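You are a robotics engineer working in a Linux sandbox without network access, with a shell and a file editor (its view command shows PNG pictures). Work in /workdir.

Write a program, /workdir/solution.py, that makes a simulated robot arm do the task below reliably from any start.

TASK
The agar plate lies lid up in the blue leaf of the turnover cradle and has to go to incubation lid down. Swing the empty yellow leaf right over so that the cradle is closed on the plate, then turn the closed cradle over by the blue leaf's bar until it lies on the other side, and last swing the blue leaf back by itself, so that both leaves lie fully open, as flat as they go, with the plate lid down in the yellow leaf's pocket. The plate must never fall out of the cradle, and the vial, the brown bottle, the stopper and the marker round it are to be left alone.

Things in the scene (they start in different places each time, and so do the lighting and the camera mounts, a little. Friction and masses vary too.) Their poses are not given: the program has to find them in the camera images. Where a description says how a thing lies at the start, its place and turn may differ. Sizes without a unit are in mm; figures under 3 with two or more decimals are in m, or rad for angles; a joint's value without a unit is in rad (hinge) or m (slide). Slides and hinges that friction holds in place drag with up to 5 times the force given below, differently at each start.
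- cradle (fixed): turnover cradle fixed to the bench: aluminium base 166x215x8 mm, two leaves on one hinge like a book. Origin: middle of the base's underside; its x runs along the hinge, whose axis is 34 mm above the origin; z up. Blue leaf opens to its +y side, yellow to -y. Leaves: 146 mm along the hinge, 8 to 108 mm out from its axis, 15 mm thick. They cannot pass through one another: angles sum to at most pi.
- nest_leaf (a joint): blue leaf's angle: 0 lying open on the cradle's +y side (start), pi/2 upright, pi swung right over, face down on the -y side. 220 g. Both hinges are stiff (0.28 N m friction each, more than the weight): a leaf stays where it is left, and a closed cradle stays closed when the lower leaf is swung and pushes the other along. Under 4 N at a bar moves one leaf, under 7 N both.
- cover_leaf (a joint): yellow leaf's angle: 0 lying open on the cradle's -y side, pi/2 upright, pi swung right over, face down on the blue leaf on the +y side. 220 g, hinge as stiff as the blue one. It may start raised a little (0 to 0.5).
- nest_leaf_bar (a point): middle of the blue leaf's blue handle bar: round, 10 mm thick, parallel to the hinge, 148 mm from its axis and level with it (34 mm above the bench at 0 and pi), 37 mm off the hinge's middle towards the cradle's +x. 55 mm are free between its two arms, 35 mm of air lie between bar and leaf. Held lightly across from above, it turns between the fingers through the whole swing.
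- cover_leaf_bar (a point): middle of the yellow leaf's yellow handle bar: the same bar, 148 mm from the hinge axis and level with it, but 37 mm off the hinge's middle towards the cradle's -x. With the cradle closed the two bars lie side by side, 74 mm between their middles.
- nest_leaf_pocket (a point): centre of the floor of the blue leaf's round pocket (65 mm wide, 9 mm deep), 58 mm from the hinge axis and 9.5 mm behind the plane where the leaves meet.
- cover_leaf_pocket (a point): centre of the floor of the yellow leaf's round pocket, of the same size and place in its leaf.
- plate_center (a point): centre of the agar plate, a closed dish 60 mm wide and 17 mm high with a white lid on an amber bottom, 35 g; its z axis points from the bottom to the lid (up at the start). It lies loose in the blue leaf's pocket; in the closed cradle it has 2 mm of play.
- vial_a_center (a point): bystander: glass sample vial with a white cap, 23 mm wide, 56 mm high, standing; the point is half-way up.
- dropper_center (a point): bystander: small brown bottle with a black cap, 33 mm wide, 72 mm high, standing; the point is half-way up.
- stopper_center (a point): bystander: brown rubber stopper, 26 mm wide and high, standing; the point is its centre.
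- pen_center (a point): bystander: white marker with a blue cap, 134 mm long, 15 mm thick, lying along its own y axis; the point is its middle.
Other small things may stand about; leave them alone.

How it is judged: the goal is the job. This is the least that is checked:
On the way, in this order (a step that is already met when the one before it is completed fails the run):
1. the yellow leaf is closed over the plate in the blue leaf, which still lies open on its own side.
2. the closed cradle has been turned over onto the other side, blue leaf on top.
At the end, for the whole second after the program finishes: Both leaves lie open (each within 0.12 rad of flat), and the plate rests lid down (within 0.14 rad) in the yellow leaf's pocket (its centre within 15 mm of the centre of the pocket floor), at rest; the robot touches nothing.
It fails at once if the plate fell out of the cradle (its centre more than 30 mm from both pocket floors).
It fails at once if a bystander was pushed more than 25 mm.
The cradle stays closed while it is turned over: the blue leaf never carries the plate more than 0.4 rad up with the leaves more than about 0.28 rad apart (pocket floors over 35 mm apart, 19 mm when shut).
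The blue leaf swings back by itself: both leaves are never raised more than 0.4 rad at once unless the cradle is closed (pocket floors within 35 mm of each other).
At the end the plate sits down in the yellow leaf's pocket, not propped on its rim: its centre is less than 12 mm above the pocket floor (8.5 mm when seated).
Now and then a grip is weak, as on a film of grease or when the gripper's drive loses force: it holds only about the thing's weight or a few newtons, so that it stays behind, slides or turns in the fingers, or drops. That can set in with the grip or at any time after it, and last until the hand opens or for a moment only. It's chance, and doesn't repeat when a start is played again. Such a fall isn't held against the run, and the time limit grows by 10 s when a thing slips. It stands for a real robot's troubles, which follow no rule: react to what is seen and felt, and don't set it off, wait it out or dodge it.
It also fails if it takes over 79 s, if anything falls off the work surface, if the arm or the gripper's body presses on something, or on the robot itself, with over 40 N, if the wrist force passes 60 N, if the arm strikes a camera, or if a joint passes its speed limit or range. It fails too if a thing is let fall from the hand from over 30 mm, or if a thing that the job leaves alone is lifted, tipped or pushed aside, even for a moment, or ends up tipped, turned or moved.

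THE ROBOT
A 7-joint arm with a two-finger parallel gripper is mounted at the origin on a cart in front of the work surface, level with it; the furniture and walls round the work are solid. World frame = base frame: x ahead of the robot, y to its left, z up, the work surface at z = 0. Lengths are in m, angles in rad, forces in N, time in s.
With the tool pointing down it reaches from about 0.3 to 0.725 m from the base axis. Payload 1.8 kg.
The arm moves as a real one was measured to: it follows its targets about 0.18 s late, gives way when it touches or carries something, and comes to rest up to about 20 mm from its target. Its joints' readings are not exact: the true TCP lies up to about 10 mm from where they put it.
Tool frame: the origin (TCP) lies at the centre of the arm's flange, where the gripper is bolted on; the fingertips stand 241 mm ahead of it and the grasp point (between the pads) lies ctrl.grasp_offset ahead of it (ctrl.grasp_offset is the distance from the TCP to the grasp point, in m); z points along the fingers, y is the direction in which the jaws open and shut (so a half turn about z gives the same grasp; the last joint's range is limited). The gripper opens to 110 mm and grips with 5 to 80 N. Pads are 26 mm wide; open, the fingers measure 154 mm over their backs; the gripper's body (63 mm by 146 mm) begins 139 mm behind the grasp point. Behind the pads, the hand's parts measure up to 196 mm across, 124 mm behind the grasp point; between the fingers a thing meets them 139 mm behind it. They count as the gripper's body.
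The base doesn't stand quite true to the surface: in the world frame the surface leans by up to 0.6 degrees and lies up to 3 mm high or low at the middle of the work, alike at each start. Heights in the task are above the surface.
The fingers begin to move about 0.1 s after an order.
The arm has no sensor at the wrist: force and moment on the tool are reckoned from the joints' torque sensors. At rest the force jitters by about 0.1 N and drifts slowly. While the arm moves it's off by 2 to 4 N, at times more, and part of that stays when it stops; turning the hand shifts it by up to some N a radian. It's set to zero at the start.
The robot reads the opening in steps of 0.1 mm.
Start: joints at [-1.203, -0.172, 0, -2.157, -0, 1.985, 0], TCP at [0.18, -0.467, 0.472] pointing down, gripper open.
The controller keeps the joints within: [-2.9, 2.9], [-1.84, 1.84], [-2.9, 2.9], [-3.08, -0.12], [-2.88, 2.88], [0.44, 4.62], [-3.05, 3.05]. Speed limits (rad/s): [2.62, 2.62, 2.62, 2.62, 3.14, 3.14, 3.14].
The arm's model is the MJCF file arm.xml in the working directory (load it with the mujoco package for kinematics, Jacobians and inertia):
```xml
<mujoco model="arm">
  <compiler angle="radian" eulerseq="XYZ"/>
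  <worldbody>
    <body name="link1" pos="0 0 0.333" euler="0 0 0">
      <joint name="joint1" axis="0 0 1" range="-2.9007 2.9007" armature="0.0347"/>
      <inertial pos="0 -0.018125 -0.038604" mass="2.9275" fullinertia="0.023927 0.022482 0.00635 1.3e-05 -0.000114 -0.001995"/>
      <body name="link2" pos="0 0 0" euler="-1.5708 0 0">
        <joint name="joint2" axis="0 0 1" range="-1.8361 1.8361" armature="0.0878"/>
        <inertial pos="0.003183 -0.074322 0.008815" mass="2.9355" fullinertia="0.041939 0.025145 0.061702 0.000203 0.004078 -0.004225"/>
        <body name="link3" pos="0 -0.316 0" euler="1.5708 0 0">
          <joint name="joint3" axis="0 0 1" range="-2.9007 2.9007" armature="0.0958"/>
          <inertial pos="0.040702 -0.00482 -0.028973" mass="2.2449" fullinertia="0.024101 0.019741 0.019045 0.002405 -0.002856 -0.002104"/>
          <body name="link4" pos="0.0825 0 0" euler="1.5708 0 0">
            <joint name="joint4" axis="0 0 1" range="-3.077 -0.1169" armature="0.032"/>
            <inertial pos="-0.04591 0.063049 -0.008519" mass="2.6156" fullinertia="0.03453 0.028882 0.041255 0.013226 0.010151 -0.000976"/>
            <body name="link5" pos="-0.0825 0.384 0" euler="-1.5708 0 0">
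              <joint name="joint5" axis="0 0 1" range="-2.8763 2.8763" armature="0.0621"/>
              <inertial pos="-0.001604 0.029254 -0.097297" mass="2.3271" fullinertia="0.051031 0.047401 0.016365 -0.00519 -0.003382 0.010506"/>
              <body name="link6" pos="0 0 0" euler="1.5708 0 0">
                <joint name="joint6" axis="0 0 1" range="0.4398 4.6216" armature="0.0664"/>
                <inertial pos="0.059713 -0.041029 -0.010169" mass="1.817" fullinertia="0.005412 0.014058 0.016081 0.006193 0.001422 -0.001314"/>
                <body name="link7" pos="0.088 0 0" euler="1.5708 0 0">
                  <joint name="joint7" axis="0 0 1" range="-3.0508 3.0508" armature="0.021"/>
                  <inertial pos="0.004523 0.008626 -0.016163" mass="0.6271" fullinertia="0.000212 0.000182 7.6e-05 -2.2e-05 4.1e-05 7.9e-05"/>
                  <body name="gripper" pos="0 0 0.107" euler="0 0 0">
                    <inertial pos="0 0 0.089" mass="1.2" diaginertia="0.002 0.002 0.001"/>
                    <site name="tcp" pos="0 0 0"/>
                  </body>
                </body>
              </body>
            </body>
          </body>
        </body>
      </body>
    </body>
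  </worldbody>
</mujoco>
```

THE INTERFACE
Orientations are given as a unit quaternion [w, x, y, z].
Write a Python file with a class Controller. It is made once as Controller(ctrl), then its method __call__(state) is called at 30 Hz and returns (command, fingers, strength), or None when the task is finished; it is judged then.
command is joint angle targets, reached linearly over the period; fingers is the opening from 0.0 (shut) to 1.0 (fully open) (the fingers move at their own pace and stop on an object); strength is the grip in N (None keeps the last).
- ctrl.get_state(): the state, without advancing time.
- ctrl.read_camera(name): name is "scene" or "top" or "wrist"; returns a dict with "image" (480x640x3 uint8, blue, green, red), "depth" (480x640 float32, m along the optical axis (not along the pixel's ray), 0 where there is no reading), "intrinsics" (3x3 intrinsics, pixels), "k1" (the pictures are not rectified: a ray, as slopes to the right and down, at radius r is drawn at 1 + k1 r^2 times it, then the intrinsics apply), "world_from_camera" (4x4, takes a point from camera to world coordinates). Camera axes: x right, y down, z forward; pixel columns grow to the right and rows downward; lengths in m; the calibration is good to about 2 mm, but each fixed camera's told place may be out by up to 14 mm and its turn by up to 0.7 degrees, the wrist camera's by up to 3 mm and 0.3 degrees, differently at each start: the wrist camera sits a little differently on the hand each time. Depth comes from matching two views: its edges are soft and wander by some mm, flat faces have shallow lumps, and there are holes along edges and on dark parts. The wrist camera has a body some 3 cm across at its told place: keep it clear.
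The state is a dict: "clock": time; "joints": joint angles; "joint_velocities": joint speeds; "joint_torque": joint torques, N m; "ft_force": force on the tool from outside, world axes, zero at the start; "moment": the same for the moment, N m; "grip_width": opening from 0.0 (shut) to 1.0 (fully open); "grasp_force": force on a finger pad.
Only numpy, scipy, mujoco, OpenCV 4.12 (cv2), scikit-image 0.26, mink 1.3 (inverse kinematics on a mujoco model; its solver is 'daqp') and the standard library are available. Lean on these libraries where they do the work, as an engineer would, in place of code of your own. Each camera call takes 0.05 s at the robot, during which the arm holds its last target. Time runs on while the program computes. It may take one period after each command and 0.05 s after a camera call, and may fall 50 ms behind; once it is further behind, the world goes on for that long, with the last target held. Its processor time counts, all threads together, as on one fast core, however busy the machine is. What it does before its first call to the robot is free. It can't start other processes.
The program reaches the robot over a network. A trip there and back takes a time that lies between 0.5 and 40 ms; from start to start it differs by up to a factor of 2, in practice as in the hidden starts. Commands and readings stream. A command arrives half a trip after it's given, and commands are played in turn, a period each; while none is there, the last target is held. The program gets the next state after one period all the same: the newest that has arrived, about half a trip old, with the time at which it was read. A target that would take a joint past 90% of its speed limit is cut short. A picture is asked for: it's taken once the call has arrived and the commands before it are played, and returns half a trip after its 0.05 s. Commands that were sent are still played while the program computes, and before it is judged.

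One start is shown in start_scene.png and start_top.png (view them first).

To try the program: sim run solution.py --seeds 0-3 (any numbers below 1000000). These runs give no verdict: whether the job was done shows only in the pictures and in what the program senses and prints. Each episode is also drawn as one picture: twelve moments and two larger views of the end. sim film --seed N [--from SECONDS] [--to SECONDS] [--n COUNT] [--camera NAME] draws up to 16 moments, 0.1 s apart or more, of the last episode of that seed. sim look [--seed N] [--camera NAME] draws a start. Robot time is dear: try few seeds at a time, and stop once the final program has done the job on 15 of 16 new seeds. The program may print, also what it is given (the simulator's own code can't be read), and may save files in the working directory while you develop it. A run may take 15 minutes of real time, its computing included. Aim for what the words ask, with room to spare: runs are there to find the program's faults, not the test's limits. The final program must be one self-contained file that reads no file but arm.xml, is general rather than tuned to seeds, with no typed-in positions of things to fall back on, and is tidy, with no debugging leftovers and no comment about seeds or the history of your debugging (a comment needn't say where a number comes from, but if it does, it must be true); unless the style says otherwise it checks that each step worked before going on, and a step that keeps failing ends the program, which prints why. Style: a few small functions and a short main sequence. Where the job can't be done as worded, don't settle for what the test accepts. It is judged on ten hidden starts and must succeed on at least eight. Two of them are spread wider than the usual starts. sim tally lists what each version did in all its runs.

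View /workdir/start_scene.png

View /workdir/start_top.png

```bash
cd /workdir; ls -la; sim --help; nproc; python --version
```

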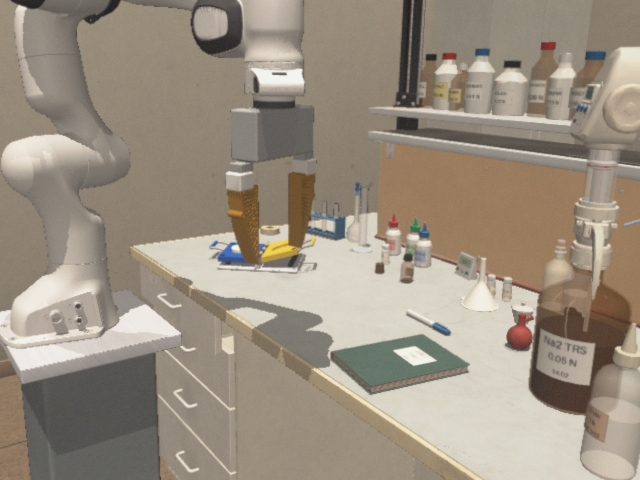

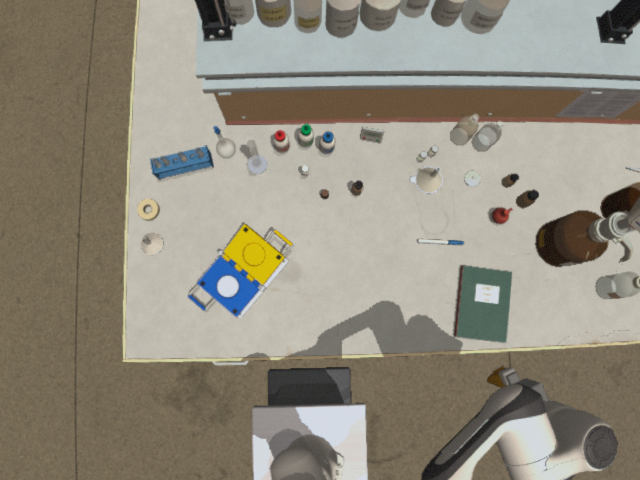

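```text
total 896
drwxr-xr-x  3 agent agent   4096 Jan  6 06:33 .
drwxr-xr-x 23 root  root    4096 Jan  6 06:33 ..
-rw-r--r--  1 agent agent   2516 Jan  1  1970 arm.xml
drwxr-xr-x  2 agent agent   4096 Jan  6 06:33 pics
-rw-r--r--  1 agent agent 446396 Jan  1  1970 start_scene.png
-rw-r--r--  1 agent agent 452013 Jan  1  1970 start_top.png
usage: sim [-h] {run,look,film,tally} ...

positional arguments:
  {run,look,film,tally}

options:
  -h, --help            show this help message and exit
4
Python 3.13.15
```

```bash
cd /workdir; sim run --help; sim look --help; sim film --help; for s in 0 1 2 3 4 5 6 7 8 9 10 11; do sim look --seed $s --camera top; done; ls pics
```

```text
usage: sim run [-h] [--seeds SEEDS] [--film] program

positional arguments:
  program

options:
  -h, --help     show this help message and exit
  --seeds SEEDS
  --film
usage: sim look [-h] [--seed SEED] [--camera CAMERA]

options:
  -h, --help       show this help message and exit
  --seed SEED
  --camera CAMERA
usage: sim film [-h] [--seed SEED] [--from START] [--to STOP] [--n N]
                [--camera CAMERA]

options:
  -h, --help       show this help message and exit
  --seed SEED
  --from START
  --to STOP
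  --n N
  --camera CAMERA
picture: /workdir/pics/look_1.png
picture: /workdir/pics/look_2.png
picture: /workdir/pics/look_3.png
picture: /workdir/pics/look_4.png
picture: /workdir/pics/look_5.png
picture: /workdir/pics/look_6.png
picture: /workdir/pics/look_7.png
picture: /workdir/pics/look_8.png
picture: /workdir/pics/look_9.png
picture: /workdir/pics/look_10.png
picture: /workdir/pics/look_11.png
picture: /workdir/pics/look_12.png
look_1.png
look_10.png
look_11.png
look_12.png
look_2.png
look_3.png
look_4.png
look_5.png
look_6.png
look_7.png
look_8.png
look_9.png
```

```bash
cd /workdir; python -c "
import cv2,numpy as np
I=[cv2.imread(f'pics/look_{i}.png') for i in range(1,13)]
print(I[0].shape)
I=[cv2.resize(i,(640,480)) for i in I]
cv2.imwrite('pics/m.png',np.vstack([np.hstack(I[k*3:k*3+3]) for k in range(4)]))"
```

View /workdir/pics/m.png

```text
(480, 640, 3)
```

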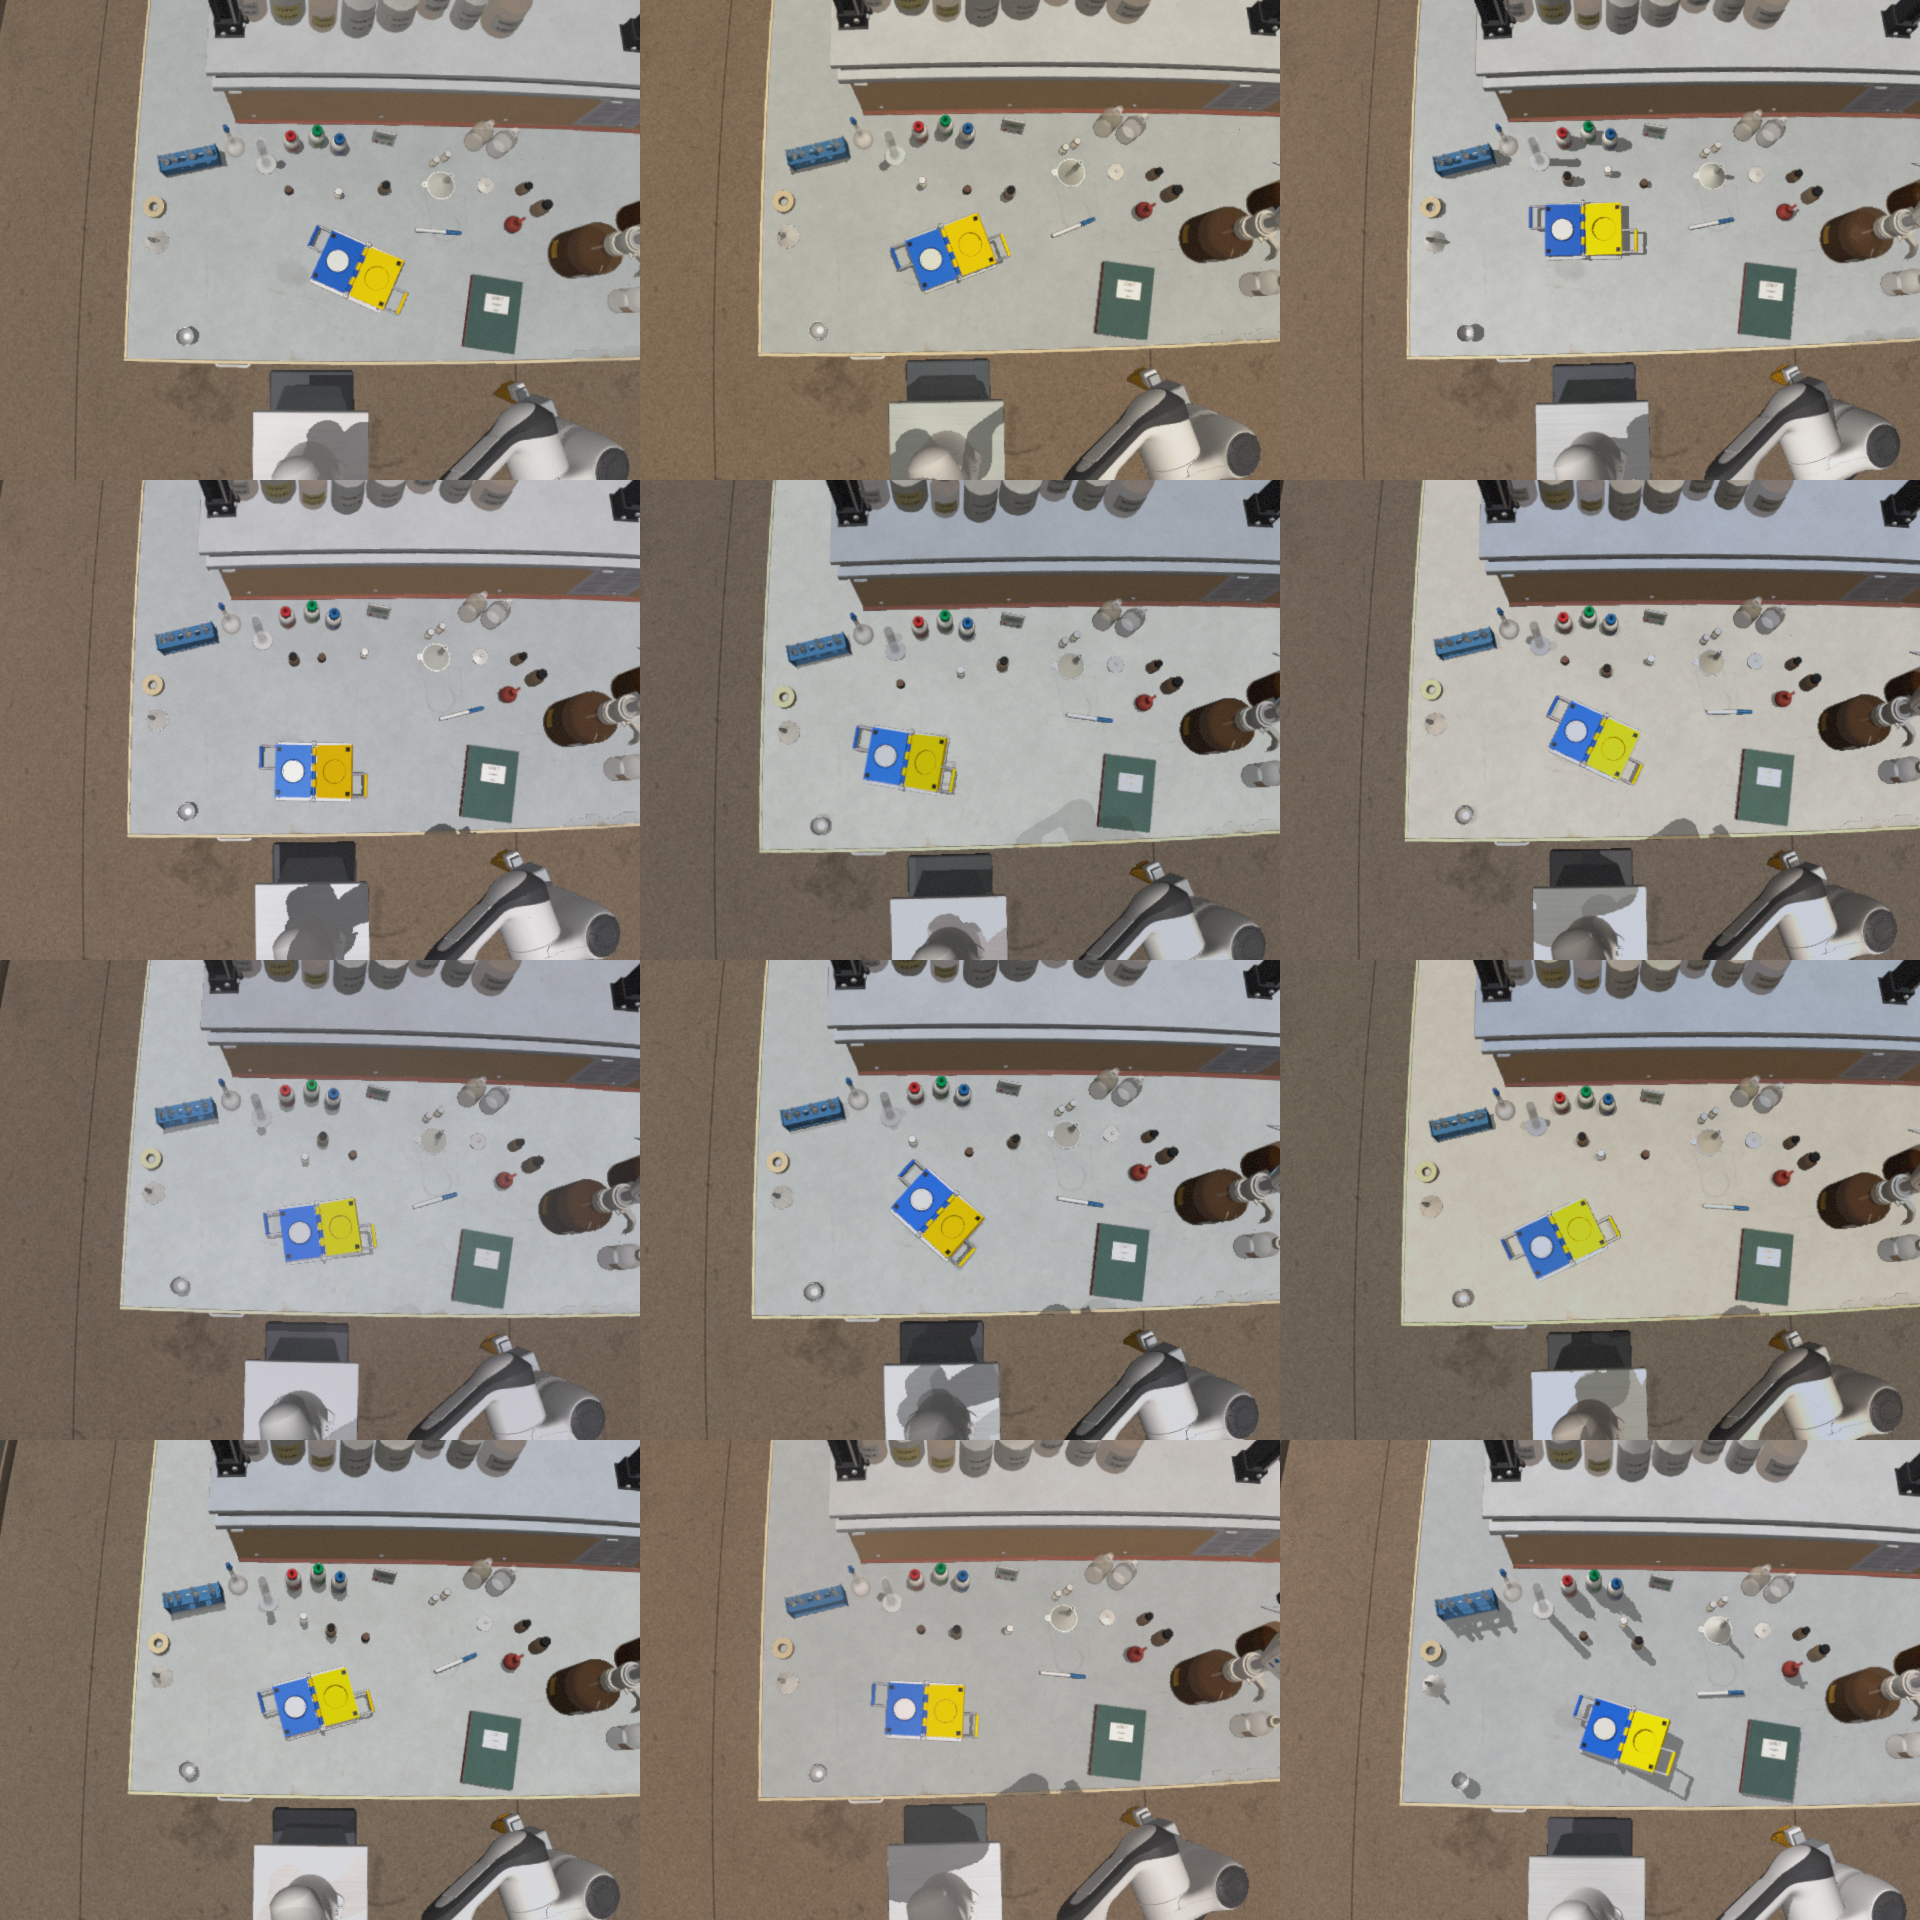

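```bash
cd /workdir; mkdir -p dev; cat > dev/probe.py <<'E'
import numpy as np, mujoco, mink, pickle
from scipy.spatial.transform import Rotation as Rot
class Controller:
    def __init__(s, ctrl):
        s.c=ctrl; s.m=mujoco.MjModel.from_xml_path('arm.xml'); s.cfg=mink.Configuration(s.m)
        s.g=s.main(); s.log=[]; s.pics=[]
    def ik(s,p,R,q):
        s.cfg.update(q); t=mink.FrameTask('tcp','site',1,1); t.set_target(mink.SE3.from_rotation_and_translation(mink.SO3.from_matrix(R),p))
        po=mink.PostureTask(s.m,cost=1e-2); po.set_target(np.array([0,0,0,-2,0,2,0.]))
        for i in range(40):
            s.cfg.integrate_inplace(mink.solve_ik(s.cfg,[t,po],1,'daqp',1e-3),0.5)
        return s.cfg.q.copy()
    def go(s,q,T,f=1):
        q0=s.q.copy(); n=int(T*30)
        for i in range(1,n+1):
            u=i/n; s.q=q0+(q-q0)*(10*u**3-15*u**4+6*u**5); yield s.q,f,10
    def snap(s,names):
        s.pics.append(dict(state=s.s,q=s.q.copy(),**{n:s.c.read_camera(n) for n in names}))
    def main(s):
        s.q=np.array(s.s['joints']); print(s.c.grasp_offset, s.s)
        s.cfg.update(s.q); print(s.cfg.get_transform_frame_to_world('tcp','site').as_matrix())
        s.snap(['top','scene','wrist'])
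        R=np.array([[1,0,0],[0,-1,0],[0,0,-1.]])
        for p,yaw,f in [((.45,0,.5),0,1),((.45,0,.5),-90,.3),((.45,0,.42),90,0)]:
            q=s.ik(np.array(p),Rot.from_euler('z',yaw,degrees=True).as_matrix()@R,s.q)
            yield from s.go(q,3,f); yield from s.go(q,1,f); s.snap(['top','scene','wrist'])
            print(q, s.s['joints']-q, s.s['ft_force'])
        pickle.dump((s.pics,s.log),open('dev/probe.pkl','wb'))
    def __call__(s,st):
        s.s=st; r=next(s.g,None); s.log.append((st,s.q.copy())); return r
E
sim run dev/probe.py --seeds 0
```

```text
seed 0: ran (13.97 s)
  peaks (forces smoothed over 0.04 s; joint_speed as a share of its limit): {'wrist_N': 0.75, 'joint_speed': 0.6}
  printed:
    0.2224 {'clock': 0.0, 'joints': array([-1.20300208e+00, -1.71835268e-01,  3.46080331e-06, -2.15986018e+00,
           -2.40748500e-07,  1.98505276e+00,  3.25242479e-06]), 'joint_velocities': array([-0.00178599, -0.00031052, -0.00144868,  0.00029113,  0.00077659,
            0.00307345,  0.00056617]), 'joint_torque': array([-2.07499729e-02, -2.74366316e+01, -1.82912704e-01,  2.55170488e+01,
            7.54396817e-01,  2.74029372e+00, -8.44909537e-03]), 'ft_force': array([0., 0., 0.]), 'moment': array([-0.00288942, -0.00186898, -0.00434614]), 'grasp_force': 0.0, 'grip_width': 0.9998552036199095}
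    [[ 3.59557896e-01 -9.33122173e-01 -1.06267462e-03  1.79576080e-01]
     [-9.33118045e-01 -3.59559467e-01  2.77567965e-03 -4.66021805e-01]
     [-2.97214295e-03 -6.41667208e-06 -9.99995583e-01  4.71006914e-01]
     [ 0.00000000e+00  0.00000000e+00  0.00000000e+00  1.00000000e+00]]
    [-0.08591925 -0.33982285  0.07653103 -2.25243274  0.02705243  1.91339741
     -0.02283704] [ 0.00147511  0.02939434  0.00182648  0.01333358 -0.01759532  0.01410039
      0.02283716] [-3.80671568 -1.98134676 -0.87061039]
    [-0.22295846 -0.3463121   0.19769768 -2.25217226  0.0708534   1.91129745
      1.51022946] [ 0.02002382  0.03089688 -0.01470443  0.01289277 -0.02014195  0.01321709
     -0.0133051 ] [ 0.9019214   0.42282391 -0.9088548 ]
    [ 0.18747651 -0.28330754 -0.17837402 -2.40468691 -0.05848589  2.12484428
     -1.52377152] [-0.01197142  0.0033282   0.01569697  0.00430318  0.01685671 -0.01883536
      0.01587379] [-4.10717505 -7.29557004 -1.15800651]
seed 0 drawn, picture: /workdir/pics/film_1_0.png
1 run
```

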